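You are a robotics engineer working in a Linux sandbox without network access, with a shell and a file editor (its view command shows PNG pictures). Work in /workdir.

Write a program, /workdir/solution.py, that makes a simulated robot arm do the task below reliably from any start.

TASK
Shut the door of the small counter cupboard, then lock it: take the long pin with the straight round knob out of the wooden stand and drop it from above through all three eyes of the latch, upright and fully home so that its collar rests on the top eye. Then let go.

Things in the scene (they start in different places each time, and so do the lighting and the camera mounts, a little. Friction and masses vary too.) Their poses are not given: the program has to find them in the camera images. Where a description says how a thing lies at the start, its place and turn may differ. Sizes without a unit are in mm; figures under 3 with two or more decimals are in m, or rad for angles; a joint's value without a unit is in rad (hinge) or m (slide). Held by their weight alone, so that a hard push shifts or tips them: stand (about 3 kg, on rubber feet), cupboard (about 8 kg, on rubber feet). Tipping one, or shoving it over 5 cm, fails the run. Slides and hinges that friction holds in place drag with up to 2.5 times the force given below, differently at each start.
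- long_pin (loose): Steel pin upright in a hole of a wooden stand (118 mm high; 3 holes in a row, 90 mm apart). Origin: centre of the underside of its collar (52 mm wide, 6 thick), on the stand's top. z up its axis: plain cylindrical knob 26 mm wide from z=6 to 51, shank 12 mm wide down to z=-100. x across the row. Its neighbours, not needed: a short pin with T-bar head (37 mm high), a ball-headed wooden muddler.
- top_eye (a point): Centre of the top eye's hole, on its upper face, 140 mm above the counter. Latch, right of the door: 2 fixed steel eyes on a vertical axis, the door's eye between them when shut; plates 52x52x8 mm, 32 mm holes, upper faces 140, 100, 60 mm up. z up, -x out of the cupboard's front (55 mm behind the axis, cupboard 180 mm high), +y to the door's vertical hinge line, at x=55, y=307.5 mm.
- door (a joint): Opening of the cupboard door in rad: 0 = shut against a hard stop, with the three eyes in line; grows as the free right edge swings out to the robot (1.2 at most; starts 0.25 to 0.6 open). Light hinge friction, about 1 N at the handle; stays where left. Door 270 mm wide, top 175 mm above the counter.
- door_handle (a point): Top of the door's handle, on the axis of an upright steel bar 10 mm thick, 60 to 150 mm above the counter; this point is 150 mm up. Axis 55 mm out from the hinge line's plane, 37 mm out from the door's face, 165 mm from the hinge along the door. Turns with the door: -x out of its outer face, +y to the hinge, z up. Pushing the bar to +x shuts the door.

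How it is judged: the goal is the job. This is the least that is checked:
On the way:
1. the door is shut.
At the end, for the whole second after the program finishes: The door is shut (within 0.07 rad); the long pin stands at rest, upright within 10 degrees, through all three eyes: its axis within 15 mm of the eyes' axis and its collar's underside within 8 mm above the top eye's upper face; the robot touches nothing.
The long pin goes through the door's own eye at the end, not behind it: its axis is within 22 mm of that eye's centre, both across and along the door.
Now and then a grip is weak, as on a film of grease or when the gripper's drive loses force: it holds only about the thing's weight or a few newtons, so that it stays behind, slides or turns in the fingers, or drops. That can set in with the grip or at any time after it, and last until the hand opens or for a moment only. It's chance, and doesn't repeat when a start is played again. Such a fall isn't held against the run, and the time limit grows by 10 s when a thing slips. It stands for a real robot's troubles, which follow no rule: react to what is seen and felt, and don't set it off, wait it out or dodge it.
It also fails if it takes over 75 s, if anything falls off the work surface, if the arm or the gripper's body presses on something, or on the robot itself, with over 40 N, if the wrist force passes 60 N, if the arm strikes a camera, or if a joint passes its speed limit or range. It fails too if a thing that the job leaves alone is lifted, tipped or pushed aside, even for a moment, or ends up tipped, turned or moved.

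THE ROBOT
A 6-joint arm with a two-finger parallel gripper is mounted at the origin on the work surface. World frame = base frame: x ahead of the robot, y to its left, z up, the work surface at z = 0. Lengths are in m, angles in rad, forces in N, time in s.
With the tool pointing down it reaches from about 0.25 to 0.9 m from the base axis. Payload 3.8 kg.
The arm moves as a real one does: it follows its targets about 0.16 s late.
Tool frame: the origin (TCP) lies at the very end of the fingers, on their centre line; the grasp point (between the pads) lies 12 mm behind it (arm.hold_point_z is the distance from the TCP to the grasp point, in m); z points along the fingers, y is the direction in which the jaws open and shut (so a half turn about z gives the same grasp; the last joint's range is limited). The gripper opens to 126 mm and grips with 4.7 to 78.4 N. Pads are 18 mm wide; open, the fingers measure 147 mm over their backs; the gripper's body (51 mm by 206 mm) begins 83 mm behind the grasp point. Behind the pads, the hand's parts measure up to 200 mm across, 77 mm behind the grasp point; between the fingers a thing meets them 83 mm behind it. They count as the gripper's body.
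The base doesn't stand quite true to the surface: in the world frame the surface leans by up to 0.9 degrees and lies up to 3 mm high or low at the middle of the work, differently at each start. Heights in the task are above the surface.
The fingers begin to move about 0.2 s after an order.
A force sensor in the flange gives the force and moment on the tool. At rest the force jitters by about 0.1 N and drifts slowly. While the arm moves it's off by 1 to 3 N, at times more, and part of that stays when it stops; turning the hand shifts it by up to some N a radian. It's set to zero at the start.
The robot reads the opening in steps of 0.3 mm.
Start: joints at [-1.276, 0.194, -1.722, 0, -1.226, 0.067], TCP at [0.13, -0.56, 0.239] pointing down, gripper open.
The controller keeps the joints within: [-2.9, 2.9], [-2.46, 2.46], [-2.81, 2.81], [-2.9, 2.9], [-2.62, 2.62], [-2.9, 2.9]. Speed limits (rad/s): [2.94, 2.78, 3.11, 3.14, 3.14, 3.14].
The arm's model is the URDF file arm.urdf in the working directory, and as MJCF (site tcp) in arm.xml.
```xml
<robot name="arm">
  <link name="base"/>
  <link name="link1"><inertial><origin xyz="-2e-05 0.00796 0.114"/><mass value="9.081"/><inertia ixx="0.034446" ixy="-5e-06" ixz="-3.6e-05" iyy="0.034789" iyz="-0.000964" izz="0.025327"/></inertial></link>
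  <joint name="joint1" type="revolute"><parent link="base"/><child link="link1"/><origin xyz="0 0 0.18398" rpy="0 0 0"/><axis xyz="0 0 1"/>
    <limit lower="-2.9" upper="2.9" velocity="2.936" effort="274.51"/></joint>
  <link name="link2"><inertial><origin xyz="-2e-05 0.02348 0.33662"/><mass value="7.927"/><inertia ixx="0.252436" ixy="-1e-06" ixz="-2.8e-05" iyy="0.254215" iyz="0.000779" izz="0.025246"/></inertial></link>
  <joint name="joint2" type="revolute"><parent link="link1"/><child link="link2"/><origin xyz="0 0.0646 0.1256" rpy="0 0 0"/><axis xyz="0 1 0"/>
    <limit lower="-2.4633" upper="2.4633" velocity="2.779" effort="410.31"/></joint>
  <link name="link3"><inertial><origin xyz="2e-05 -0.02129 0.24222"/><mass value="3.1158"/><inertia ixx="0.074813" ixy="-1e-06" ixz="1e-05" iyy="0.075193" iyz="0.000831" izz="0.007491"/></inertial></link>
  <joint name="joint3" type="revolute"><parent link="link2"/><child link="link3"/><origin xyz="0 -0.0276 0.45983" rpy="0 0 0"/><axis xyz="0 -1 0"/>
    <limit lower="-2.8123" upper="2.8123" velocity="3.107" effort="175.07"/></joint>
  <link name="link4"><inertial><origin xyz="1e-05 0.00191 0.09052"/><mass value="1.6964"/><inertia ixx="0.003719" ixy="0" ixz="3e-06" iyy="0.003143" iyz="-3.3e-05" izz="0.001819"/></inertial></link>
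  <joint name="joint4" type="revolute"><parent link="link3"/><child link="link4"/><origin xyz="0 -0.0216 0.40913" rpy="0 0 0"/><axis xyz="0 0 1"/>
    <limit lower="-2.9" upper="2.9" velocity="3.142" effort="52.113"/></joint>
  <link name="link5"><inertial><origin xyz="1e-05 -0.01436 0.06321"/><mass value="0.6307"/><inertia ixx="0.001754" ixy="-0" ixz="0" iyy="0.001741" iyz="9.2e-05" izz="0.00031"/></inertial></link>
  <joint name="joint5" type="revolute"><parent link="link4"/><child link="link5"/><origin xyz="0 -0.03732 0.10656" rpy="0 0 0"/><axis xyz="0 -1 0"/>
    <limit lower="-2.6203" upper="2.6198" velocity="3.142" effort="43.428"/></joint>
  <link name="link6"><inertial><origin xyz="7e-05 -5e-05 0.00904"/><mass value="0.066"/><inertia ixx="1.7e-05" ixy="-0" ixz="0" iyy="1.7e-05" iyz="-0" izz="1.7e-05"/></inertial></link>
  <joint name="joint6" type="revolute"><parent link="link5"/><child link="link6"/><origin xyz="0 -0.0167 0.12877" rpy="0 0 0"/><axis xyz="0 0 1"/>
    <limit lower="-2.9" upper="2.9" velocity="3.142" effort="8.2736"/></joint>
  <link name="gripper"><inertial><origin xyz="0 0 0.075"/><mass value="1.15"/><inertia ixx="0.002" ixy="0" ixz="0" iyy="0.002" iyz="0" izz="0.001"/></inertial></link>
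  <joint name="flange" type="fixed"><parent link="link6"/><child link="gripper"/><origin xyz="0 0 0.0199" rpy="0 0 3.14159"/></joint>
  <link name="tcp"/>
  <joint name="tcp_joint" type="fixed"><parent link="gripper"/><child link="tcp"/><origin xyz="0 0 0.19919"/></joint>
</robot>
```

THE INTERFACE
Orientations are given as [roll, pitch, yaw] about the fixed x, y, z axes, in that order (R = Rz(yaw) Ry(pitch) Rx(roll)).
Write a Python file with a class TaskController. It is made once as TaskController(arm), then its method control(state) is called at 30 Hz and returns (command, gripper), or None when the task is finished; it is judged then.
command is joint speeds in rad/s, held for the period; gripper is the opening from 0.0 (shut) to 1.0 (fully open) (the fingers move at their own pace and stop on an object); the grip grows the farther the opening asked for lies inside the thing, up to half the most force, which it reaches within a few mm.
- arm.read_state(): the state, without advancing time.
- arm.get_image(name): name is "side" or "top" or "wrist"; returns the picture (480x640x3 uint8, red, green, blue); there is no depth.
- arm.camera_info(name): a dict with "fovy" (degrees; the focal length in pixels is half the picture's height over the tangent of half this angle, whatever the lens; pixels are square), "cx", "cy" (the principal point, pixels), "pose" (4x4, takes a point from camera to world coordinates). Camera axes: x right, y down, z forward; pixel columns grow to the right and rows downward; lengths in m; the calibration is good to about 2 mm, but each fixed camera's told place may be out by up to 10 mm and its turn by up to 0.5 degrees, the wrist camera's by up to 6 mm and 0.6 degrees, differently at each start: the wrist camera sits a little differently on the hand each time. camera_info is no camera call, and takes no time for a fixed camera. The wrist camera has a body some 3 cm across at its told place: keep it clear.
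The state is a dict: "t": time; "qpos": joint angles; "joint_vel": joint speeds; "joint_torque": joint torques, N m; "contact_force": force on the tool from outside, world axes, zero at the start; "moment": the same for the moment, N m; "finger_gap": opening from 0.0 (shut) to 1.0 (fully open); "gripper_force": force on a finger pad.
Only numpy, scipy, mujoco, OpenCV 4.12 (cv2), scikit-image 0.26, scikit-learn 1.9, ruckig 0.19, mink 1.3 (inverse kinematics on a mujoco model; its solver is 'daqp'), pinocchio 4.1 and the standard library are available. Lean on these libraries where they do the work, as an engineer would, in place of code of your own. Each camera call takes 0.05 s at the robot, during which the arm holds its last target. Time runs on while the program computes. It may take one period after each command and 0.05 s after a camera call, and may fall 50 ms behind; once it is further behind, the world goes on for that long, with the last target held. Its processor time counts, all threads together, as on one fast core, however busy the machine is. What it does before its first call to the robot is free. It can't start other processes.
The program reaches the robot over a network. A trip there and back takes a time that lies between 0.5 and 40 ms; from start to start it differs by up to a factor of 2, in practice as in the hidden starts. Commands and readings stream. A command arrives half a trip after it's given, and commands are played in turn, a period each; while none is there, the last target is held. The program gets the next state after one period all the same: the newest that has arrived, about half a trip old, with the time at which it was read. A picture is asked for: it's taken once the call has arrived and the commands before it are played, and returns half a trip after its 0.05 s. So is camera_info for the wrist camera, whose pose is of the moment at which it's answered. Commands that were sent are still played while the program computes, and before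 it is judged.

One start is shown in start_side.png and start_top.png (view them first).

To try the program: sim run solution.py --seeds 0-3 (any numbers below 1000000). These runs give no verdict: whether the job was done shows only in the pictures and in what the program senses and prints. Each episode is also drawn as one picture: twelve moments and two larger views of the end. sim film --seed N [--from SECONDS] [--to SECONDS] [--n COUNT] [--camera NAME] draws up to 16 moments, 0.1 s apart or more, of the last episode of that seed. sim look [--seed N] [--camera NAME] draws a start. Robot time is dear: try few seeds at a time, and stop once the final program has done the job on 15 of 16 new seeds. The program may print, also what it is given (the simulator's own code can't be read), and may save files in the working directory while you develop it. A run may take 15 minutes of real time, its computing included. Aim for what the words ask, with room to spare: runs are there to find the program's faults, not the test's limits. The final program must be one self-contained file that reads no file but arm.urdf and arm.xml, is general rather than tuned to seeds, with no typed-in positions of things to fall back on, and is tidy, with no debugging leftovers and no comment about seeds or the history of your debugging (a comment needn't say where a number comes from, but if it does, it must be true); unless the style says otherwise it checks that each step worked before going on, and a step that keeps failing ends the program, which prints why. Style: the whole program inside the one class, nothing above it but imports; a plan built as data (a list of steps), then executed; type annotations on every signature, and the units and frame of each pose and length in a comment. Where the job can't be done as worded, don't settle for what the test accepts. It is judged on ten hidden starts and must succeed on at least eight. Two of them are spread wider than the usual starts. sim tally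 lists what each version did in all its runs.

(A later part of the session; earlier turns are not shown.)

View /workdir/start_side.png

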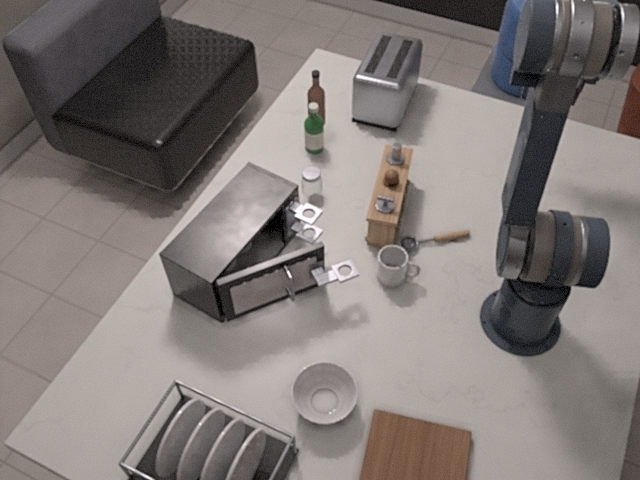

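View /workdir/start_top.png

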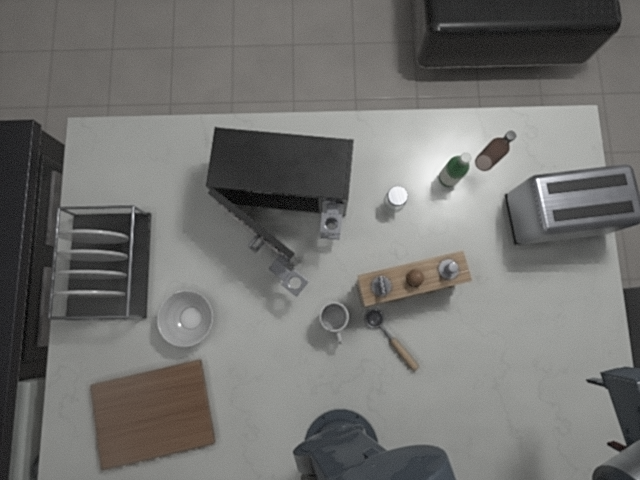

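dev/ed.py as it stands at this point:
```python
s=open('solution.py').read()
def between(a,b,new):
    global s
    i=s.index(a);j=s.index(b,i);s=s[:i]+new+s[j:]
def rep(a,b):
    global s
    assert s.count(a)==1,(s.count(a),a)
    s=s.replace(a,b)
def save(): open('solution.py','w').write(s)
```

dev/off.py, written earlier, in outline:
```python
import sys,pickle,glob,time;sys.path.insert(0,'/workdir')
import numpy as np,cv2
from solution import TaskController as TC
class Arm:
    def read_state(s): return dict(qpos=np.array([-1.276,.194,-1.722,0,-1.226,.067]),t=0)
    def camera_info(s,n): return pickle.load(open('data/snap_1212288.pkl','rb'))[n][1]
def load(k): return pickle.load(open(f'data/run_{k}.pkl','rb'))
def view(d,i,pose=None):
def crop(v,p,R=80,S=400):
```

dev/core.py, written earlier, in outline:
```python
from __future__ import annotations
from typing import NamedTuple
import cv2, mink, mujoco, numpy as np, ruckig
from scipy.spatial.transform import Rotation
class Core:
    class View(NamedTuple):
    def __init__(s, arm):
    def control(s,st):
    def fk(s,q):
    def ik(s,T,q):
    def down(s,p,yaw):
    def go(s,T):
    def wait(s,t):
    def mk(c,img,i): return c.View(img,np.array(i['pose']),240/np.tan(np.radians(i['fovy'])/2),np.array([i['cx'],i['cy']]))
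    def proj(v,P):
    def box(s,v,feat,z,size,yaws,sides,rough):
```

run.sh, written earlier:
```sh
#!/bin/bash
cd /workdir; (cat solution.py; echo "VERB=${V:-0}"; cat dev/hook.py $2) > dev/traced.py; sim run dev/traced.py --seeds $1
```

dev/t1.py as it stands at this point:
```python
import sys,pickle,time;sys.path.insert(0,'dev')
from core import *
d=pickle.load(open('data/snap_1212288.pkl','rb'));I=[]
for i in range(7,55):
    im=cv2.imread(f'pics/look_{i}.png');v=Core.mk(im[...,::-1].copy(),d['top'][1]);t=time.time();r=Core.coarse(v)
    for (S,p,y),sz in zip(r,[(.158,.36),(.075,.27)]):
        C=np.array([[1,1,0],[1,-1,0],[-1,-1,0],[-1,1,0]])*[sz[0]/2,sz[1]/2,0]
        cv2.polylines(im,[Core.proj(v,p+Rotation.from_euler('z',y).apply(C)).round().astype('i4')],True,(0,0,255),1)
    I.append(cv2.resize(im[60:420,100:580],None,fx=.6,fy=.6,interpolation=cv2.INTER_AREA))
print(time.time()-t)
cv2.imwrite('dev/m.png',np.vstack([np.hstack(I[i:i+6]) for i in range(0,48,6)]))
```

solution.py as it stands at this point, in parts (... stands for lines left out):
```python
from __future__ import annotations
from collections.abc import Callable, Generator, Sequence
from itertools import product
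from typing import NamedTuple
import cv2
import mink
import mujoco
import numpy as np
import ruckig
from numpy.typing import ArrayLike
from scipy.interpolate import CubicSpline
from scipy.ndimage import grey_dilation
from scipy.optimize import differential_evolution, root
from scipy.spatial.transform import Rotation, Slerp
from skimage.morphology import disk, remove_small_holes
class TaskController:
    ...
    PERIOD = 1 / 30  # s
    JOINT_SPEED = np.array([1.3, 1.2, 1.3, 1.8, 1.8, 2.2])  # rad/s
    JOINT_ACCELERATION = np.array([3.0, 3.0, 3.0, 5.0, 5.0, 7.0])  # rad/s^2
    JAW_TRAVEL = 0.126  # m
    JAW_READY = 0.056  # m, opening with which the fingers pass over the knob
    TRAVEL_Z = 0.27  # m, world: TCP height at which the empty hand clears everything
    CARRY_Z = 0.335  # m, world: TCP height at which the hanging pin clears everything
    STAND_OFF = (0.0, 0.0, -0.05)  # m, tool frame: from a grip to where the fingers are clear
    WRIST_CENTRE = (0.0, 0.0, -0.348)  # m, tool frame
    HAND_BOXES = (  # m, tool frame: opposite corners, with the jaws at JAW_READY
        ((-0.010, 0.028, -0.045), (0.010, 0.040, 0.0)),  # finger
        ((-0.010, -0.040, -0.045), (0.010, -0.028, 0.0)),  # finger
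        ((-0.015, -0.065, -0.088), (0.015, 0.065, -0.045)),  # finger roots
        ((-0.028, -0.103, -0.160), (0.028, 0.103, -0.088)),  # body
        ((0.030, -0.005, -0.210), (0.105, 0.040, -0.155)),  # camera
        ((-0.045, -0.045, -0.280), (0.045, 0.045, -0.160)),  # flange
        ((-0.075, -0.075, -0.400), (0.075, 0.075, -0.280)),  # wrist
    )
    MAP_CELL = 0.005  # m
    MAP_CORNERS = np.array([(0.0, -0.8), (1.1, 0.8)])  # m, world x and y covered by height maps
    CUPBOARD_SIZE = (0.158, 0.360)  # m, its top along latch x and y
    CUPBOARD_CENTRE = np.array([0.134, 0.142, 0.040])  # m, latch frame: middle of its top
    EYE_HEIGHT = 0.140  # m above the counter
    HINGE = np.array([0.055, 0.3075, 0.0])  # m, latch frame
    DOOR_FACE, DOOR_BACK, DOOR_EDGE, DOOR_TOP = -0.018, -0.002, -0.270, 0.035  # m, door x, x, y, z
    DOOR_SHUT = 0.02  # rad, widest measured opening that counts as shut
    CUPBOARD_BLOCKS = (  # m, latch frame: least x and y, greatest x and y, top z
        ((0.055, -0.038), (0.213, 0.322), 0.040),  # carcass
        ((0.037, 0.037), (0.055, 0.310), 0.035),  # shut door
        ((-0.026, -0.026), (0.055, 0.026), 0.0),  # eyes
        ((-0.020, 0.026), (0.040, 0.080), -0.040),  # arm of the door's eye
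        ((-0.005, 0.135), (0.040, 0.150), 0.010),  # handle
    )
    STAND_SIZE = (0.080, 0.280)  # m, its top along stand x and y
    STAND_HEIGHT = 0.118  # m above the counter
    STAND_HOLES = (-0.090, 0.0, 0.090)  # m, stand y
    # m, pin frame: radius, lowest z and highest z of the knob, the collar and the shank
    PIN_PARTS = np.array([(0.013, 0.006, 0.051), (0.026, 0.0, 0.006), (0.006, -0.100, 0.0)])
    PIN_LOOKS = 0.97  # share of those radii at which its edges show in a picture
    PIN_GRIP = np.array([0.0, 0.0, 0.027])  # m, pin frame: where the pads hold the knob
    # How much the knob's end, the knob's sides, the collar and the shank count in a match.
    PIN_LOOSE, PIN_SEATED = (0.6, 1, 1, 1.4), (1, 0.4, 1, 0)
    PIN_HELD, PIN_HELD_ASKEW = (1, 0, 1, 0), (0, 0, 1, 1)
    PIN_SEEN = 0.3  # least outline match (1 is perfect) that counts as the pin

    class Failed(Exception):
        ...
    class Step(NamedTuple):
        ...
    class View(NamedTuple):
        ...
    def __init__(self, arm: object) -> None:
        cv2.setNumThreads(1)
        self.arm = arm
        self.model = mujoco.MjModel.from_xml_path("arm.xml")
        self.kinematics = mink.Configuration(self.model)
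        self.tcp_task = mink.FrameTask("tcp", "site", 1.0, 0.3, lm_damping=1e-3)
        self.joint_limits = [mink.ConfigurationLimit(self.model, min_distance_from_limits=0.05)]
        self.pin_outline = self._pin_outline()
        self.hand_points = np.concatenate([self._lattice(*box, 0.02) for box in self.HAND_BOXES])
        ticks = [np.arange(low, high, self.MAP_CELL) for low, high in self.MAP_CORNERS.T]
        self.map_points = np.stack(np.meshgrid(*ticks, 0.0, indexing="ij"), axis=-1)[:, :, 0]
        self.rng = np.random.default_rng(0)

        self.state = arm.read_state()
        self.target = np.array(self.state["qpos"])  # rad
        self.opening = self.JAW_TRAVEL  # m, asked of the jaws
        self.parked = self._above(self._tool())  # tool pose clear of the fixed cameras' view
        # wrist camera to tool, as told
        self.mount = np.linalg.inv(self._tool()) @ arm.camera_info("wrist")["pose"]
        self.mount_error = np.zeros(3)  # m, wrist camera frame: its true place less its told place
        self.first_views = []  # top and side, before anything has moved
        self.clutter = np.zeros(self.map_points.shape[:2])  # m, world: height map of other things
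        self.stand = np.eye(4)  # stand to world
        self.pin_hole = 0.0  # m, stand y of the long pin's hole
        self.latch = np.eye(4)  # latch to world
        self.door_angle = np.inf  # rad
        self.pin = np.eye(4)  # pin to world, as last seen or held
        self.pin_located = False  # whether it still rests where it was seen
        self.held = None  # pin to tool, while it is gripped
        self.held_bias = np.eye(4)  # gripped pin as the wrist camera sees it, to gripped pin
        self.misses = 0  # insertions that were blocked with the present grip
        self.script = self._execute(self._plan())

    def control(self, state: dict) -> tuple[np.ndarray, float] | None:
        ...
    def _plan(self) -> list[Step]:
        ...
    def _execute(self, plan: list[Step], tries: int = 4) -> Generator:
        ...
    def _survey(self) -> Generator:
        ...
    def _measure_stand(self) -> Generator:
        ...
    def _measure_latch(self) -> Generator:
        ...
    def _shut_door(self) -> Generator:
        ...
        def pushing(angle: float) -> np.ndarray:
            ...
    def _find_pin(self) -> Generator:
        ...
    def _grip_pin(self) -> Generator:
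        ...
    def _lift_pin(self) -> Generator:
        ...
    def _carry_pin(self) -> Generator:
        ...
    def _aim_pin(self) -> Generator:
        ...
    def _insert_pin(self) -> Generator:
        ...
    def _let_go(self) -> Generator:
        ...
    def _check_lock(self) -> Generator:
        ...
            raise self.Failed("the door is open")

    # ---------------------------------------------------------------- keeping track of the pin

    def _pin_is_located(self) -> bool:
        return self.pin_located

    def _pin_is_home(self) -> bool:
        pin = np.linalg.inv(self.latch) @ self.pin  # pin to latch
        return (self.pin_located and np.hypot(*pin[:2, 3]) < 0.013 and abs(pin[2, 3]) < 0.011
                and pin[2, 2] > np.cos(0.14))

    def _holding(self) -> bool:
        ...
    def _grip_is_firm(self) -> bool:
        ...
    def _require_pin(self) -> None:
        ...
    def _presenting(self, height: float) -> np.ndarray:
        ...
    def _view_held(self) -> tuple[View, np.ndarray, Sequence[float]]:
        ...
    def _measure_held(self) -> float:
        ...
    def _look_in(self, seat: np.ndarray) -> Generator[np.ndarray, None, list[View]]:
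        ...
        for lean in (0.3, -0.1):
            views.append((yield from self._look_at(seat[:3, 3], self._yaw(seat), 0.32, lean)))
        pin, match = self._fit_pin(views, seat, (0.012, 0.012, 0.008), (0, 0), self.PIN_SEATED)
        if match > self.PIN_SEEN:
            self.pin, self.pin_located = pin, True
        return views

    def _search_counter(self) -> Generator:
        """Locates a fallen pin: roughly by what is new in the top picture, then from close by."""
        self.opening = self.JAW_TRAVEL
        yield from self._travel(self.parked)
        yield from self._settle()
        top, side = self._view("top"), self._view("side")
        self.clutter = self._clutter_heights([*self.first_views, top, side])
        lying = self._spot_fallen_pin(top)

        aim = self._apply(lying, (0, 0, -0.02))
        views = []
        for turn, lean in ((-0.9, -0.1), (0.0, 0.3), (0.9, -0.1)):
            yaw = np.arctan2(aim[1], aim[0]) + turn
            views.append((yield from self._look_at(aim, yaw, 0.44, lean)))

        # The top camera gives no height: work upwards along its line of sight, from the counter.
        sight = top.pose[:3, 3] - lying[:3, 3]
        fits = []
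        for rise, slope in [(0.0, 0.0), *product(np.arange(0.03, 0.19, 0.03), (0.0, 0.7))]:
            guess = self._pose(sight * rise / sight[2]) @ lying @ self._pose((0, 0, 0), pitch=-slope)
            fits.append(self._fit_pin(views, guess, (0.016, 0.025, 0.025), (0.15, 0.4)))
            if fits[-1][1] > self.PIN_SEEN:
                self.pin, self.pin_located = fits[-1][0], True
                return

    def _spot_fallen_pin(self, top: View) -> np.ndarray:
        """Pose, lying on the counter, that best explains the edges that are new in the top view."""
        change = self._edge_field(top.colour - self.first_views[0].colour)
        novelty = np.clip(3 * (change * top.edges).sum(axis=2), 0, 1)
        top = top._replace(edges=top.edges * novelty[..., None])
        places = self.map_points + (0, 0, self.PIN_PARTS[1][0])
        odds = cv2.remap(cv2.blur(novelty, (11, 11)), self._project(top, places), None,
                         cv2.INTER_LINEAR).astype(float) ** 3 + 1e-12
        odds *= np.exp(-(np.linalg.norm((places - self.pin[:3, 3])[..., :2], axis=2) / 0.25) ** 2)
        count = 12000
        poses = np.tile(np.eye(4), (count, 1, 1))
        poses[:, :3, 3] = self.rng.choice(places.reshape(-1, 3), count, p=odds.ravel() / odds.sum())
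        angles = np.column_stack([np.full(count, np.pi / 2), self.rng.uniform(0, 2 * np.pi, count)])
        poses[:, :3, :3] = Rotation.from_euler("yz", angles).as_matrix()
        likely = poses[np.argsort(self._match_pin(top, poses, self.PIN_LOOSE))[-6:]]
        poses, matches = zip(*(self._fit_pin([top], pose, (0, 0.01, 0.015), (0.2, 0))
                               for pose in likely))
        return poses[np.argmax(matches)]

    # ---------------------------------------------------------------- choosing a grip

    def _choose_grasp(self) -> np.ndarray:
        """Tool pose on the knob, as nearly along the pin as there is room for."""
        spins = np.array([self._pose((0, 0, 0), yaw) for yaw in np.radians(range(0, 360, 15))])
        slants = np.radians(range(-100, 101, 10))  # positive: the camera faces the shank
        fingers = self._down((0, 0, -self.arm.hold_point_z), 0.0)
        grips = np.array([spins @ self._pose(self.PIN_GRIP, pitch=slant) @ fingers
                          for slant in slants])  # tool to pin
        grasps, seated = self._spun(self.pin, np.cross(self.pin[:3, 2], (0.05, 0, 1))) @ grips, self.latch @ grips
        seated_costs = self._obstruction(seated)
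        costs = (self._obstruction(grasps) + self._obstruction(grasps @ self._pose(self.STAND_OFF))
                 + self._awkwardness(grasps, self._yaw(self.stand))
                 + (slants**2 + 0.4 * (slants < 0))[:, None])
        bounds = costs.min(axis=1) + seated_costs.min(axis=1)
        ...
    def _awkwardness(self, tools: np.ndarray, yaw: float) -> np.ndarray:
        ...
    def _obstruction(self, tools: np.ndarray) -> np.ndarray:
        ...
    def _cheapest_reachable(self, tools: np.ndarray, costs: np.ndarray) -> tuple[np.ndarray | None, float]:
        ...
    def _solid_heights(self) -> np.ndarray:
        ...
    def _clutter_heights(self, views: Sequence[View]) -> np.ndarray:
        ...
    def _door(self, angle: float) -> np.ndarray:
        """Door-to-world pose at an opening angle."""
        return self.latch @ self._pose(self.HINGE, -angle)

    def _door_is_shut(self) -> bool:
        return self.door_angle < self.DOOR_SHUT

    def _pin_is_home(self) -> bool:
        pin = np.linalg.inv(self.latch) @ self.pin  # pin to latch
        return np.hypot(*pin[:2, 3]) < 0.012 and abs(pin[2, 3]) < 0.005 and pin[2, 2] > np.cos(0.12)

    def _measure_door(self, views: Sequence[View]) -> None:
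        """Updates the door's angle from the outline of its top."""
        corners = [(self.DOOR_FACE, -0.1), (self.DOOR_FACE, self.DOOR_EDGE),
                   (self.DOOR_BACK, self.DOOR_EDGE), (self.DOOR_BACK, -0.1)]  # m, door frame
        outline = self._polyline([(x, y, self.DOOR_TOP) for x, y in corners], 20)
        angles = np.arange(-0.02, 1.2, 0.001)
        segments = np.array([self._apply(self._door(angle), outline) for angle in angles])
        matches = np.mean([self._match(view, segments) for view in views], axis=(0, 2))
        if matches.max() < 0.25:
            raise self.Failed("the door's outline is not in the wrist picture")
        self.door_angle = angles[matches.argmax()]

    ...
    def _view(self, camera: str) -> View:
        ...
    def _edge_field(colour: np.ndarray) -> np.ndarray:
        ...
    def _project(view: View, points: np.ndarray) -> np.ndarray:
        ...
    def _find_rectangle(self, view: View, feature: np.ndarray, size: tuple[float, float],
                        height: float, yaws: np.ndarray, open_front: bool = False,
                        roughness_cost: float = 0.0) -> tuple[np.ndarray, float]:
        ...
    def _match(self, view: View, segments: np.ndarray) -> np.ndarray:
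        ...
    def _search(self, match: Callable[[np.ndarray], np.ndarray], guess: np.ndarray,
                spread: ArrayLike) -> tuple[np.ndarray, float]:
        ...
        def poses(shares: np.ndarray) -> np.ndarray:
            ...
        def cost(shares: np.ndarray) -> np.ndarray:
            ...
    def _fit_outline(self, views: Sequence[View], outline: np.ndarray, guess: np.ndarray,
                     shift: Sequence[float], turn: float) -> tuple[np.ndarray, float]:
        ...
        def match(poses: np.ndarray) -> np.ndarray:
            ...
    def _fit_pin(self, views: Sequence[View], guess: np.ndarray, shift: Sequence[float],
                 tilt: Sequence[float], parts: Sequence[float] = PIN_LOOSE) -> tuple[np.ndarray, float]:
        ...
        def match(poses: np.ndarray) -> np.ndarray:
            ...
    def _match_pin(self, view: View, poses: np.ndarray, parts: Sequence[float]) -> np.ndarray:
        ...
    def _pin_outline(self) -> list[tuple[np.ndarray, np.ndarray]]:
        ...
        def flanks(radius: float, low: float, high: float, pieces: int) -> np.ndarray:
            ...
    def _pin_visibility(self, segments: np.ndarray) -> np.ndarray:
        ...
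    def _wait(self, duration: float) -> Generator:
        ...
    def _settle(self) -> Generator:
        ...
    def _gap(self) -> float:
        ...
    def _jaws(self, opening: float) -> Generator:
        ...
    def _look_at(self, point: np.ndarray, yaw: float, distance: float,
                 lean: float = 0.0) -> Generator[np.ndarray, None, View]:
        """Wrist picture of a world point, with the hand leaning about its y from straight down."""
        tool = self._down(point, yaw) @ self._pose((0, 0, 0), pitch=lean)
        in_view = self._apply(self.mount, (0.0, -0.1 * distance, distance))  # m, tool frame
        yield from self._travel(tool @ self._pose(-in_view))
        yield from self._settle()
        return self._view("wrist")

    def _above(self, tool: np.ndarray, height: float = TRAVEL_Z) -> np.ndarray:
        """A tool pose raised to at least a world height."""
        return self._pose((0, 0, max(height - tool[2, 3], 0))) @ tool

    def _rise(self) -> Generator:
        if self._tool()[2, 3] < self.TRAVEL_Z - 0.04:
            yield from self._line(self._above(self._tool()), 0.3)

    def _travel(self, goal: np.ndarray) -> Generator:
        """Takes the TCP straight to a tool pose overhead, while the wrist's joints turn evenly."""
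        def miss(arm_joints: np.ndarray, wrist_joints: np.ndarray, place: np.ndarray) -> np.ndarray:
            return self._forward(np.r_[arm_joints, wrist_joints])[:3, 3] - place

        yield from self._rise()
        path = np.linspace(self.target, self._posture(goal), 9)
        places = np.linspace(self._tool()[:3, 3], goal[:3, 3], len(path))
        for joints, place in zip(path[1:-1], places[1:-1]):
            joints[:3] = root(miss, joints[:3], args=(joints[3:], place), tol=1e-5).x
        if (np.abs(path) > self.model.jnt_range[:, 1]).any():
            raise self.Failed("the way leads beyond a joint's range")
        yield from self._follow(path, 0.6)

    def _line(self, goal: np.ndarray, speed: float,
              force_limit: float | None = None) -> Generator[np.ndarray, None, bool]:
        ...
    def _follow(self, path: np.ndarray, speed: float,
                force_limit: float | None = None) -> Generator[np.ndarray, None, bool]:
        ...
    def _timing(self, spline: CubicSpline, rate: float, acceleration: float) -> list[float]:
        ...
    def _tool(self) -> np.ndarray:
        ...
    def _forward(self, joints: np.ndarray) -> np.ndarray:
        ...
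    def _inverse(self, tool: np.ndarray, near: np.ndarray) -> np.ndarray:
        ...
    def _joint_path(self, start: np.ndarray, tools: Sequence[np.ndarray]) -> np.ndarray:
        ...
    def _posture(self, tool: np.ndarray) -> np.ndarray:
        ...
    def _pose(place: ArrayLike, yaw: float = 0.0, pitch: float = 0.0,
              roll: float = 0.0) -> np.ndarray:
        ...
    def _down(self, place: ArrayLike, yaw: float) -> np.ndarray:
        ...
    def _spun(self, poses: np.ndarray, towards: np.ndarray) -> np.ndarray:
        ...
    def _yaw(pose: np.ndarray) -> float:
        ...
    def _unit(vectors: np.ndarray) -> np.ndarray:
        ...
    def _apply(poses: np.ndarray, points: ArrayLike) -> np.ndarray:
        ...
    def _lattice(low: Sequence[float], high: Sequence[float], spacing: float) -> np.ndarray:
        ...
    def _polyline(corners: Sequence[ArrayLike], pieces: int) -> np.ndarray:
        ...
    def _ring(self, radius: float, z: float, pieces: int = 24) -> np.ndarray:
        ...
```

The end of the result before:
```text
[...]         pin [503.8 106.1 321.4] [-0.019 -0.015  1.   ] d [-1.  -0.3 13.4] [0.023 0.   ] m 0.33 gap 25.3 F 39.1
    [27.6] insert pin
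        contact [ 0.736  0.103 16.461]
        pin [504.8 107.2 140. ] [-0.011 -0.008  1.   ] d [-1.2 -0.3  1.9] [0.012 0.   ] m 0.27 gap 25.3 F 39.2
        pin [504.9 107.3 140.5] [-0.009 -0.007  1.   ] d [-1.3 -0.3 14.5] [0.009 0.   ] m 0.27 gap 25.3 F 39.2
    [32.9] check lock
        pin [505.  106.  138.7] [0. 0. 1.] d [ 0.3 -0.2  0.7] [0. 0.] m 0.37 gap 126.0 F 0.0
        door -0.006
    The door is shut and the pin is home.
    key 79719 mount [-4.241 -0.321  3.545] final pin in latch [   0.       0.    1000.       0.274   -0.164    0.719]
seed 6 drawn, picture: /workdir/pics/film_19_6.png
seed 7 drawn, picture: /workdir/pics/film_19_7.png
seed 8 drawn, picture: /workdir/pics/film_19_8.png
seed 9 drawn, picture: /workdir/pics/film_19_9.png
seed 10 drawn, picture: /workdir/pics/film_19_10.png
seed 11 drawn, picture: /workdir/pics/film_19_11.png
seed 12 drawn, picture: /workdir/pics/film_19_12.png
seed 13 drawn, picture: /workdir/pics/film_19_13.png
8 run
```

```bash
cd /workdir; python - <<'E'
import sys;sys.path.insert(0,'dev')
import ed;from ed import *
i=ed.s.rindex("    def _pin_is_home");j=ed.s.index("    def _measure_door");ed.s=ed.s[:i]+ed.s[j:]
between("    def _search_counter","    # ---------------------------------------------------------------- choosing",'''    def _search_counter(self) -> Generator:
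        """Locates a fallen pin: roughly by what is new in the top picture, then from close by."""
        self.opening = self.JAW_TRAVEL
        yield from self._travel(self.parked)
        yield from self._settle()
        top, side = self._view("top"), self._view("side")
        self.clutter = self._clutter_heights([*self.first_views, top, side])
        self.pin = self._spot_fallen_pin(top)

        aim = self._apply(self.pin, (0, 0, -0.02))
        views = []
        for turn, lean in ((-1.0, -0.1), (0.0, 0.15), (1.0, -0.1)):  # rad
            yaw = np.arctan2(aim[1], aim[0]) + turn
            views.append((yield from self._look_at(aim, yaw, 0.44, lean)))

        # The top camera gives no height: work upwards along its line of sight, from the counter.
        sight = top.pose[:3, 3] - self.pin[:3, 3]
        for rise, pitch in self.FALLEN_GUESSES:
            guess = self._pose(sight * rise / sight[2]) @ self.pin @ self._pose((0, 0, 0), 0, pitch)
            pin, match = self._fit_pin(views, guess, (0.02, 0.025, 0.025), (0.15, 0.3))
            if match > self.PIN_SEEN:
                self.pin, _ = self._fit_pin(views, pin, (0.012, 0.005, 0.005), (0.05, 0.15))
                self.pin_located = True
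                return
        self.false_leads.append(self.pin[:3, 3])

    def _spot_fallen_pin(self, top: View) -> np.ndarray:
        """Pose, lying on the counter, that best explains the edges that are new in the top view."""
        change = self._edge_field(top.colour - self.first_views[0].colour)
        novelty = np.clip(3 * (change * top.edges).sum(axis=2), 0, 1)
        for low, high, z in self.CUPBOARD_BLOCKS[:2]:  # the door has moved as well
            block = self._apply(self.latch, list(product(*zip(low, high), (-self.EYE_HEIGHT, z))))
            cv2.fillConvexPoly(novelty, cv2.convexHull(self._project(top, block).astype(int)), 0)
        top = top._replace(edges=top.edges * novelty[..., None])

        places = self.map_points + (0, 0, self.PIN_PARTS[1, 0])
        odds = cv2.remap(cv2.blur(novelty, (13, 13)), self._project(top, places), None,
                         cv2.INTER_LINEAR).astype(float) ** 4 + 1e-12
        odds *= np.exp(-(np.linalg.norm((places - self.pin[:3, 3])[..., :2], axis=2) / 0.35) ** 2)
        odds *= np.linalg.norm(places, axis=2) > 0.25  # within reach
        for lead in self.false_leads:
            odds *= np.linalg.norm(places - lead, axis=2) > 0.02
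        count = 12000
        poses = np.tile(np.eye(4), (count, 1, 1))
        poses[:, :3, 3] = self.rng.choice(places.reshape(-1, 3), count, p=odds.ravel() / odds.sum())
        angles = np.column_stack([np.full(count, np.pi / 2 - self.PIN_SLOPE),
                                  self.rng.uniform(0, 2 * np.pi, count)])
        poses[:, :3, :3] = Rotation.from_euler("yz", angles).as_matrix()
        likely = poses[np.argsort(self._match_pin(top, poses, self.PIN_LOOSE))[-6:]]
        poses, matches = zip(*(self._fit_pin([top], pose, (0, 0.01, 0.015), (0.2, 0))
                               for pose in likely))
        return poses[np.argmax(matches)]

''')
rep("    PIN_GRIP =","""    PIN_SLOPE = 0.2  # rad, of its axis when it lies on its collar and its tip
    # Rise (m) and pitch (rad) from lying so: on its knob, on top of something, or propped up.
    FALLEN_GUESSES = ((0, 0), (0, 0.5), (0.12, 0), (0.04, -0.4), (0.04, 0.2), (0.08, -0.8),
                      (0.08, -0.3), (0.08, 0.3), (0.14, 0.4))
    PIN_GRIP =""")
rep("        self.held = None  # pin","        self.false_leads = []  # m, world: places where a fallen pin was looked for in vain\n        self.held = None  # pin")
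save()
E
cat > dev/t9.py <<'E'
import sys;sys.path.insert(0,'dev')
from off import *
from scipy.optimize import least_squares
from core import Core
S=Core.mk(*pickle.load(open('data/snap_1212288.pkl','rb'))['side'])
for n,a,b in(('brown',(1236,385),(1240,232)),('green',(1143,392),(1141,266))):
    px=lambda b:(np.array(b)-[900,0])/3+[220,20]
    print(n,least_squares(lambda p:np.r_[Core.proj(S,p*[1,1,0])-px(a),Core.proj(S,p)-px(b)],[.5,0,.1]).x)
I=[]
for k in(74188,39828,8405):
    d=load(k);T=[i for i,v in enumerate(d['views']) if v[1]=='top'];C.first_views=[view(d,0),view(d,1)];C.latch,C.stand=d['latch'],d['stand'];C.pin_hole=C.STAND_HOLES[np.argmax([c[5] for c in d['calls'][:3]])]
    for i in T[1:4]:
        C.pin=(C.latch+C.stand)/2;t=time.time();v=view(d,i);p=C._spot_fallen_pin(v);print(k,p[:3,3],p[:3,2],time.time()-t);I.append(crop(v,p,80))
        C.pin=p;C.clutter=C._clutter_heights(C.first_views+[v,view(d,i+1)]);t=time.time()
        try:g=C._choose_grasp();print('   ',g[:3,2],'slant',np.degrees(np.arctan2(-g[:3,0]@p[:3,2],-g[:3,2]@p[:3,2])),time.time()-t)
        except C.Failed as e:print(e)
tile(I,3)
E
python dev/t9.py
```

View /workdir/dev/m.png

```text
brown [ 0.699 -0.382  0.198]
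green [ 0.777 -0.329  0.165]
74188 [ 0.559 -0.206  0.024] [-0.935 -0.293  0.198] 0.47141170501708984
there is no room for the hand at the knob
74188 [ 0.559 -0.206  0.025] [-0.935 -0.293  0.198] 0.4591517448425293
there is no room for the hand at the knob
74188 [ 0.559 -0.205  0.026] [-0.937 -0.288  0.199] 0.4805915355682373
there is no room for the hand at the knob
39828 [ 0.415 -0.3    0.027] [0.539 0.819 0.199] 0.43917059898376465
    [-0.126 -0.494 -0.861] slant 50.00000000000001 0.19772696495056152
39828 [0.496 0.05  0.026] [-0.073 -0.978  0.195] 0.5271804332733154
there is no room for the hand at the knob
39828 [0.496 0.052 0.028] [-0.027 -0.98   0.199] 0.48383069038391113
there is no room for the hand at the knob
8405 [ 0.555 -0.13   0.025] [-0.215  0.956  0.198] 0.4357304573059082
    [-0.298 -0.051 -0.953] slant 80.0 0.1466200351715088
8405 [ 0.555 -0.13   0.026] [-0.217  0.956  0.197] 0.4670875072479248
    [-0.297 -0.053 -0.953] slant 80.0 0.12993597984313965
8405 [ 0.555 -0.13   0.026] [-0.213  0.957  0.198] 0.4173753261566162
    [-0.298 -0.05  -0.953] slant 80.0 0.1424882411956787
```

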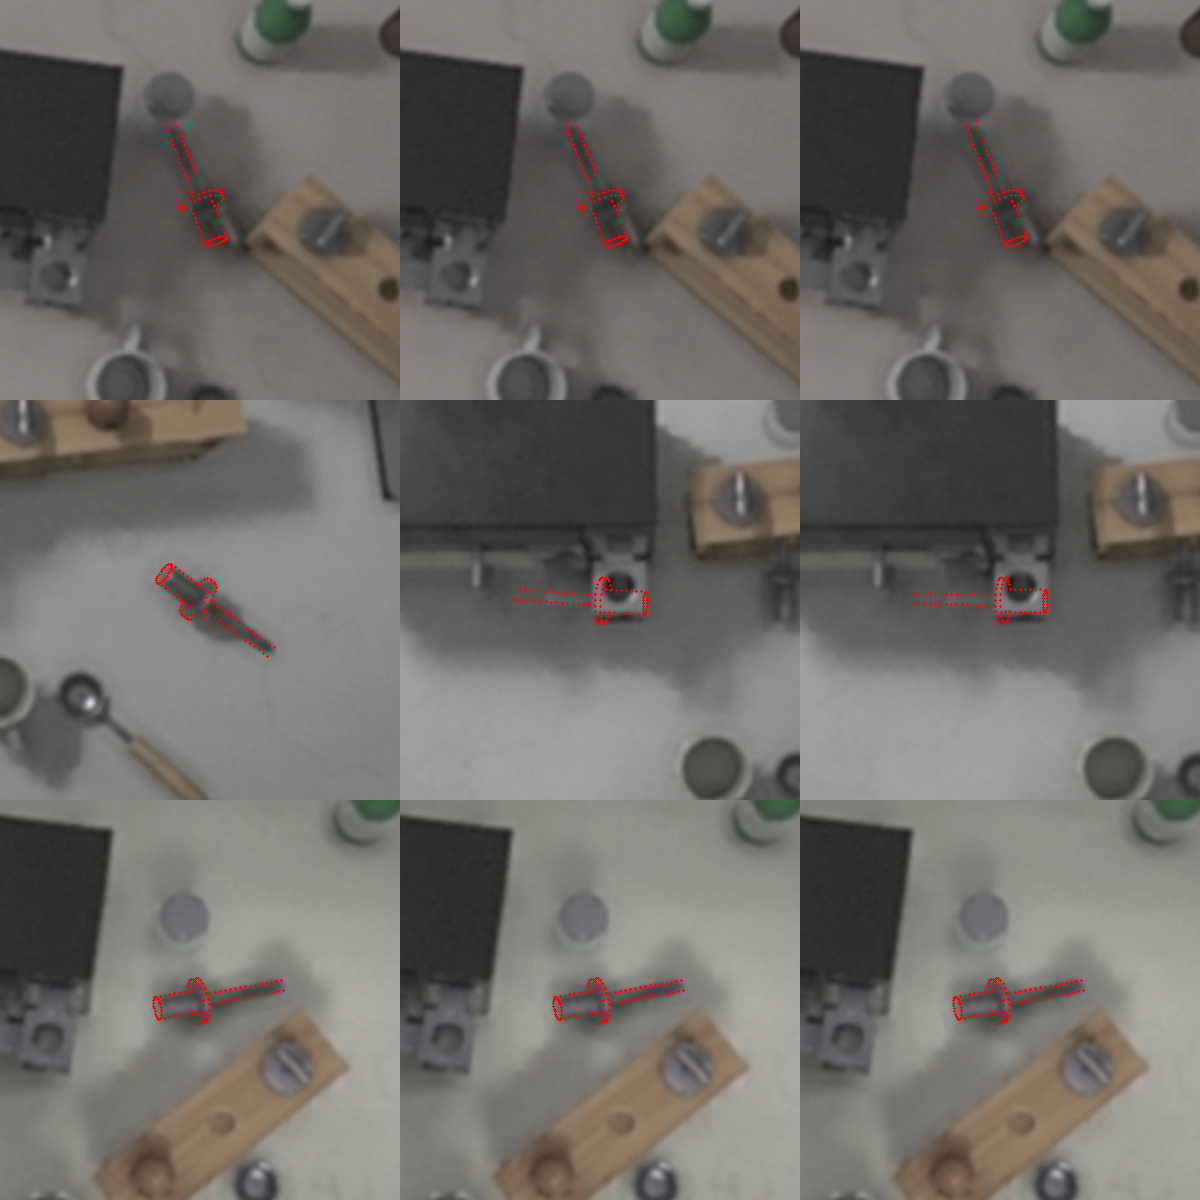

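```bash
cd /workdir; python - <<'E'
import sys;sys.path.insert(0,'dev')
from ed import *
between("        for low, high, z in self.CUPBOARD_BLOCKS[:2]","        top = top._replace","""        cupboard = np.zeros_like(novelty)  # left out, as its door has moved as well
        for low, high, z in self.CUPBOARD_BLOCKS:
            block = self._apply(self.latch, list(product(*zip(low, high), (z - 0.1, z))))
            cv2.fillConvexPoly(cupboard, cv2.convexHull(self._project(top, block).astype(int)), 1)
        novelty *= 1 - cv2.dilate(cupboard, disk(3))
""")
between("    def _above(","    def _travel",'''    def _above(self, tool: np.ndarray, height: float | None = None) -> np.ndarray:
        """A tool pose raised to at least a world height; by default, to where the hand can turn."""
        height = height or np.interp(tool[2, 2], (-0.9, -0.3), (self.TRAVEL_Z, self.CARRY_Z))
        return self._pose((0, 0, max(height - tool[2, 3], 0))) @ tool

    def _rise(self) -> Generator:
        overhead = self._above(self._tool())
        if (overhead - self._tool())[2, 3] > 0.04:
            yield from self._line(overhead, 0.3)

''')
save()
E
python dev/t9.py | grep 39828; dev/run.sh 14-17 dev/drop.py
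```

```text
39828 [ 0.415 -0.301  0.026] [0.535 0.821 0.198] 0.42734384536743164
39828 [ 0.54  -0.128  0.026] [-0.025 -0.98   0.199] 0.47995972633361816
39828 [ 0.567 -0.129  0.026] [0.975 0.099 0.198] 0.4858226776123047
seed 14: ran (62.33 s, 3.19 s of it while the program computed)
  peaks (forces smoothed over 0.04 s; joint_speed as a share of its limit): {'wrist_N': 8.18, 'joint_speed': 0.7}
  printed:
    [0.0] survey
    [0.0] measure stand
        0.47    0.28    0.13[6.3] measure latch
        door 0.458
    [10.3] shut door
        contact [28.336 82.563 15.736]
        door -0.007
    [18.0] grip pin
        grasp z [-0. -0. -1.] x [ 0.5   -0.866  0.   ] q [-0.571  0.477 -1.563  0.    -1.102  0.476]
        pin [ 542.2 -395.1  121.1] [ 0. -0.  1.] d [ 0.9  1.4 -0.6] [-0. -0.] m 0.25 gap 25.3 F 39.2
    [22.7] lift pin
        pin [ 542.6 -394.4  179.4] [-0.012  0.02   1.   ] d [ 0.2 -0.8 -1.7] [ 0.024 -0.   ] m 0.25 gap 25.3 F 39.2
        pin [ 542.6 -394.2  178.9] [-0.013  0.023  1.   ] d [ 0.4 -0.8  9.8] [ 0.026 -0.   ] m 0.25 gap 25.3 F 39.2
    [24.9] carry pin
    26.1 s: 'carry pin' failed: the pin has left the fingers
    [26.1] find pin
        pin [509.3 -84.8 140.1] [0. 0. 1.] d [-8.2  0.8 -4.5] [0. 0.] m 0.19 gap 126.0 F 0.0
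        door -0.003
        pin [310.1  42.4  24.1] [ 0.03  -0.98   0.194] d [3.4 0.9 8.3] [0.003 0.011] m 0.42 gap 126.0 F 0.0
        pin [310.   42.4  24.1] [ 0.031 -0.98   0.197] d [-0.  -0.1  0. ] [-0.003  0.001] m 0.42 gap 126.0 F 0.0
    [38.7] grip pin
        grasp z [-0.054  0.318 -0.947] x [-0.005  0.948  0.318] q [-0.171  0.086 -2.392  0.427 -0.824 -2.072]
        pin [310.   43.1  26.5] [ 0.031 -0.98   0.197] d [-2.5 -0.9 -0.2] [-0. -0.] m 0.32 gap 25.3 F 38.8
    [43.9] lift pin
        pin [310.4  43.1  85.1] [ 0.031 -0.978  0.208] d [ 1.3  0.8 -0.2] [-0.011  0.   ] m 0.46 gap 25.3 F 38.8
        pin [310.1  43.1  83.2] [ 0.032 -0.977  0.212] d [ 3.1  0.5 11.5] [-0.014  0.   ] m 0.46 gap 25.3 F 38.8
    [46.4] carry pin
    [48.4] aim pin
        pin [516.9 -84.3 314.4] [-0.024 -0.007  1.   ] d [ 1.6  1.  -0. ] [-0.025 -0.   ] m 0.4 gap 25.3 F 38.8
        pin [519.5 -83.7 314.2] [-0.044 -0.015  0.999] d [ 4.2  0.6 11.7] [-0.046 -0.   ] m 0.44 gap 25.3 F 38.8
    [49.7] insert pin
        contact [ 9.939  1.99  18.613]
        pin [516.6 -86.4 141.7] [-0.005 -0.002  1.   ] d [-0.   0.1  0.4] [-0.002  0.   ] m 0.28 gap 25.3 F 38.7
        pin [515.8 -86.6 142. ] [-0.01  -0.004  1.   ] d [-0.9  0.2 12.7] [-0.007 -0.   ] m 0.29 gap 25.3 F 38.7
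    [55.4] let go
    [56.8] check lock
        pin [519.3 -87.3 141.6] [0. 0. 1.] d [ 1.4 -2.9 -3.1] [0. 0.] m 0.49 gap 126.0 F 0.0
        door -0.002
    The door is shut and the pin is home.
    key 61921 mount [-0.344 -2.802  0.467] final pin in latch [   0.       0.    1000.       1.428   -2.867   -3.096]
seed 15: ran (50.37 s, 7.16 s of it while the program computed)
  peaks (forces smoothed over 0.04 s; joint_speed as a share of its limit): {'wrist_N': 10.05, 'joint_speed': 0.7}
  printed:
    [0.0] survey
    [0.0] measure stand
        0.5    0.22    0.15[6.2] measure latch
        door 0.443
    [10.4] shut door
        contact [27.304 83.064 15.755]
        door -0.002
    [17.9] grip pin
        grasp z [-0. -0. -1.] x [ 0.5   -0.866  0.   ] q [-0.753  0.419 -1.674  0.    -1.049  0.294]
        pin [ 435.8 -461.9  106.2] [-0. -0.  1.] d [ 0.2  0.6 -3. ] [ 0. -0.] m 0.29 gap 25.3 F 39.2
    [22.8] lift pin
        pin [ 435.8 -461.7  166.6] [ 0.002 -0.004  1.   ] d [ 0.1 -0.1  0.4] [-0.005 -0.   ] m 0.26 gap 25.3 F 39.2
        pin [ 435.8 -461.7  166.6] [ 0.003 -0.005  1.   ] d [ 0.1 -0.2 12.4] [-0.006  0.   ] m 0.26 gap 25.3 F 39.2
    [25.1] carry pin
    26.6 s: 'carry pin' failed: the pin has left the fingers
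    [26.6] find pin
        pin [497.2 -61.2  28.3] [0.008 0.997 0.077] d [-2.5  2.7 -4.2] [ 0.122 -0.138] m 0.18 gap 126.0 F 0.0
        pin [503.5 -28.4  31.4] [ 0.019  0.842 -0.539] d [-12.3  -7.9  24.6] [ 0.27  -0.108] m 0.29 gap 126.0 F 0.0
        pin [499.4 -38.9 130. ] [-0.06   0.881  0.469] d [ 18.6 -17.    4.9] [-0.286 -0.069] m 0.13 gap 126.0 F 0.0
        pin [503.  -27.4  54.1] [0.035 0.691 0.722] d [ 25.  -12.   13.6] [-0.211 -0.148] m 0.19 gap 126.0 F 0.0
        pin [503.  -28.3  51.1] [ 0.027  0.989 -0.148] d [ 15.9 -11.7  24.4] [ 0.15  -0.148] m 0.27 gap 126.0 F 0.0
        pin [496.2 -50.1  94.6] [0.014 0.604 0.797] d [  7.3  -7.4 -10. ] [ 0.071 -0.119] m 0.16 gap 126.0 F 0.0
        pin [503.6 -19.7 104.7] [0.026 0.789 0.613] d [ 16.6 -19.1  25. ] [-0.163 -0.148] m 0.17 gap 126.0 F 0.0
        pin [508.4 -55.7 102.2] [ 0.01  0.98 -0.2 ] d [  5.8 -19.1  -5.9] [ 0.103 -0.129] m 0.17 gap 126.0 F 0.0
        pin [499.8 -54.  168.2] [-0.235  0.885 -0.402] d [  0.8 -18.6  -8.1] [0.207 0.134] m 0.13 gap 126.0 F 0.0
    35.6 s: 'find pin' failed: the pin is nowhere to be seen
    [35.6] find pin
        pin [504.2 -19.8  26.3] [ 0.073  0.992 -0.098] d [ -2.2  -0.9 -12. ] [ 0.293 -0.082] m 0.28 gap 126.0 F 0.0
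        pin [503.5 -22.5  24.3] [ 0.036  0.947 -0.319] d [  6.5  -0.1 -13.6] [ 0.025 -0.043] m 0.33 gap 126.0 F 0.0
        pin [503.5 -22.4  24.2] [ 0.034  0.948 -0.316] d [0.1 0.  0.1] [-0.002  0.001] m 0.33 gap 126.0 F 0.0
    [47.7] grip pin
    47.7 s: 'grip pin' failed: there is no room for the hand at the knob
    [47.7] grip pin
    47.7 s: 'grip pin' failed: there is no room for the hand at the knob
    [47.7] grip pin
    47.7 s: 'grip pin' failed: there is no room for the hand at the knob
    [47.7] grip pin
    47.7 s: 'grip pin' failed: there is no room for the hand at the knob
    Giving up: 'grip pin' failed 4 times.
    key 71582 mount [ 6.131 -3.34   3.165] final pin in latch [ -85.597  944.788 -316.306   40.748  -61.969 -115.595]
seed 16: ran (70.25 s, 3.73 s of it while the program computed)
  peaks (forces smoothed over 0.04 s; joint_speed as a share of its limit): {'wrist_N': 31.62, 'joint_speed': 0.7}
  printed:
    [0.0] survey
    [0.0] measure stand
        0.59    0.12    0.31[6.4] measure latch
        door 0.465
    [10.5] shut door
        contact [28.656 82.783 15.74 ]
        door -0.005
    [18.4] grip pin
        grasp z [-0. -0. -1.] x [ 0.259 -0.966  0.   ] q [-0.505  0.262 -1.854  0.    -1.025  0.804]
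        pin [ 472.5 -305.4  125.5] [0. 0. 1.] d [-0.8 -0.5  2.7] [0. 0.] m 0.24 gap 25.3 F 39.2
    [23.0] lift pin
        pin [ 472.2 -304.2  185.3] [ 0.004 -0.015  1.   ] d [ 1.  -0.2 -0.1] [-0.016 -0.   ] m 0.24 gap 25.3 F 39.2
        pin [ 472.9 -305.3  177.4] [-0.03   0.114  0.993] d [-0.2 -0.6  4. ] [ 0.118 -0.   ] m 0.25 gap 25.3 F 39.2
    [25.2] carry pin
    [26.4] aim pin
    26.9 s: 'aim pin' failed: the pin has left the fingers
    [26.9] find pin
        pin [458.2  60.2 147.4] [0. 0. 1.] d [-6.2  0.6  7.7] [0. 0.] m 0.2 gap 126.0 F 0.0
        door -0.003
        pin [484.9 -21.7  29.5] [ 0.029 -0.979  0.201] d [-4.1  5.4 -6.1] [-0.003 -0.012] m 0.33 gap 126.0 F 0.0
        pin [484.8 -21.7  29.7] [ 0.029 -0.978  0.204] d [-0.2 -0.1 -0. ] [-0.003  0.   ] m 0.33 gap 126.0 F 0.0
    [39.5] grip pin
        grasp z [ 0.215 -0.193 -0.957] x [-0.029  0.978 -0.204] q [ 0.119  0.197 -2.32  -0.493 -0.478 -1.08 ]
        pin [489.2 -17.   30.3] [ 0.029 -0.978  0.204] d [-0.5  3.8 -4.3] [ 0. -0.] m 0.12 gap 25.3 F 39.0
    [44.2] lift pin
        pin [489.3 -15.4  92.3] [ 0.033 -0.983  0.18 ] d [-1.6 -1.  -1.2] [ 0.025 -0.   ] m 0.08 gap 25.3 F 39.4
        pin [491.  -16.6  88.6] [-0.015 -0.924  0.383] d [ 2.5 -0.2 11.3] [-0.191  0.   ] m 0.16 gap 25.3 F 39.4
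    [46.8] carry pin
    [48.4] aim pin
        pin [461.8  59.2 306.5] [0.001 0.009 1.   ] d [-1.1 -1.   1.9] [0.007 0.   ] m 0.18 gap 25.3 F 39.2
        pin [462.9  61.1 303.6] [-0.082 -0.125  0.989] d [ 1.1 -1.  11.1] [-0.15 -0.  ] m 0.25 gap 25.3 F 39.2
    [49.7] insert pin
        contact [ 6.422 13.092 77.449]
        pin [462.2  61.5 185.9] [0.01  0.018 1.   ] d [0.3 0.6 0.5] [ 0.024 -0.   ] m 0.21 gap 25.3 F 39.2
        pin [466.7  65.8 190.7] [-0.086 -0.136  0.987] d [ 6.3 -1.  17.3] [-0.157  0.   ] m 0.26 gap 25.3 F 39.2
    53.7 s: 'insert pin' failed: the pin stopped 51 mm short of home
    [53.7] aim pin
        pin [463.8  62.1 305.5] [-0.03  -0.048  0.998] d [ 0.1 -0.9  1.5] [0.025 0.   ] m 0.24 gap 25.3 F 39.2
        pin [464.4  63.  309.6] [-0.106 -0.17   0.98 ] d [ 1.6 -1.  17.6] [-0.121 -0.   ] m 0.33 gap 25.3 F 39.2
    [54.9] insert pin
        contact [  5.302  13.467 124.142]
        pin [462.8  61.  241.5] [-0.01 -0.01  1.  ] d [ 0.6 -1.   0.3] [-0.012 -0.   ] m 0.3 gap 25.3 F 39.2
        pin [463.2  61.7 239. ] [-0.086 -0.132  0.988] d [ 1.4 -1.   9.8] [-0.156 -0.   ] m 0.5 gap 25.3 F 39.2
    57.0 s: 'insert pin' failed: the pin stopped 104 mm short of home
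    [57.0] aim pin
        pin [460.3  58.7 311.8] [-0.006  0.001  1.   ] d [1.2 0.5 2. ] [-0.008  0.   ] m 0.33 gap 25.3 F 39.2
        pin [465.1  64.1 310.4] [-0.107 -0.162  0.981] d [ 8.4 -0.8 12.6] [-0.201 -0.   ] m 0.67 gap 25.3 F 39.2
    [58.2] insert pin
        contact [ 4.669 13.247 24.97 ]
        pin [463.6  61.8 142.6] [0.002 0.009 1.   ] d [ 0.5 -0.2 -0.1] [ 0.015 -0.   ] m 0.38 gap 25.3 F 39.2
        pin [464.9  63.6 142.1] [-0.002  0.002  1.   ] d [ 2.8 -0.5 11.4] [ 0.007 -0.   ] m 0.4 gap 25.3 F 39.2
    [63.1] let go
    [64.5] check lock
        pin [467.6  64.5 141.8] [0. 0. 1.] d [3.1 5.2 2.1] [0. 0.] m 0.41 gap 126.0 F 0.0
        door -0.005
    The door is shut and the pin is home.
    key 1308 mount [-0.05  -5.338  2.033] final pin in latch [   0.       0.    1000.       3.069    5.157    2.097]
seed 17: ran (39.05 s, 3.28 s of it while the program computed)
  peaks (forces smoothed over 0.04 s; joint_speed as a share of its limit): {'wrist_N': 9.68, 'joint_speed': 0.7}
  printed:
    [0.0] survey
    [0.0] measure stand
        0.16    0.24    0.54[6.3] measure latch
        door 0.323
    [10.3] shut door
        contact [28.597 82.525 15.791]
        door -0.004
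    [17.5] grip pin
        grasp z [-0. -0. -1.] x [ 0.5   -0.866  0.   ] q [-0.432  0.062 -2.104  0.    -0.975  0.616]
        pin [ 400.2 -224.9  114.9] [-0.  0.  1.] d [-0.6 -2.2 -1. ] [-0. -0.] m 0.29 gap 25.3 F 39.2
    [21.8] lift pin
        pin [ 399.9 -224.6  173.9] [-0.002  0.003  1.   ] d [ 0.1 -0.1 -0.9] [ 0.003 -0.   ] m 0.27 gap 25.3 F 39.2
        pin [ 398.6 -224.4  167. ] [-0.037  0.065  0.997] d [0.9 1.  4.2] [ 0.075 -0.   ] m 0.33 gap 25.3 F 39.2
    [24.0] carry pin
    25.0 s: 'carry pin' failed: the pin has left the fingers
    [25.0] find pin
        pin [ 553.5 -103.3  145.3] [0. 0. 1.] d [-9.3  1.7  7.4] [0. 0.] m 0.22 gap 126.0 F 0.0
        door -0.003
        pin [ 378.8 -128.8   24.3] [ 0.961 -0.195  0.195] d [ 1.   6.7 -1.9] [-0.001  0.114] m 0.44 gap 126.0 F 0.0
        pin [ 378.8 -128.9   24.4] [ 0.96  -0.193  0.201] d [-0.1 -0.1  0.1] [-0.006  0.001] m 0.44 gap 126.0 F 0.0
    [36.8] grip pin
    36.8 s: 'grip pin' failed: there is no room for the hand at the knob
    [36.8] grip pin
    36.8 s: 'grip pin' failed: there is no room for the hand at the knob
    [36.8] grip pin
    36.8 s: 'grip pin' failed: there is no room for the hand at the knob
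    [36.8] grip pin
    36.8 s: 'grip pin' failed: there is no room for the hand at the knob
    Giving up: 'grip pin' failed 4 times.
    key 68937 mount [-0.281  1.518  5.444] final pin in latch [ 965.233 -167.007  201.08  -183.194  -28.565 -113.471]
seed 14 drawn, picture: /workdir/pics/film_23_14.png
seed 15 drawn, picture: /workdir/pics/film_23_15.png
seed 16 drawn, picture: /workdir/pics/film_23_16.png
seed 17 drawn, picture: /workdir/pics/film_23_17.png
4 run
```

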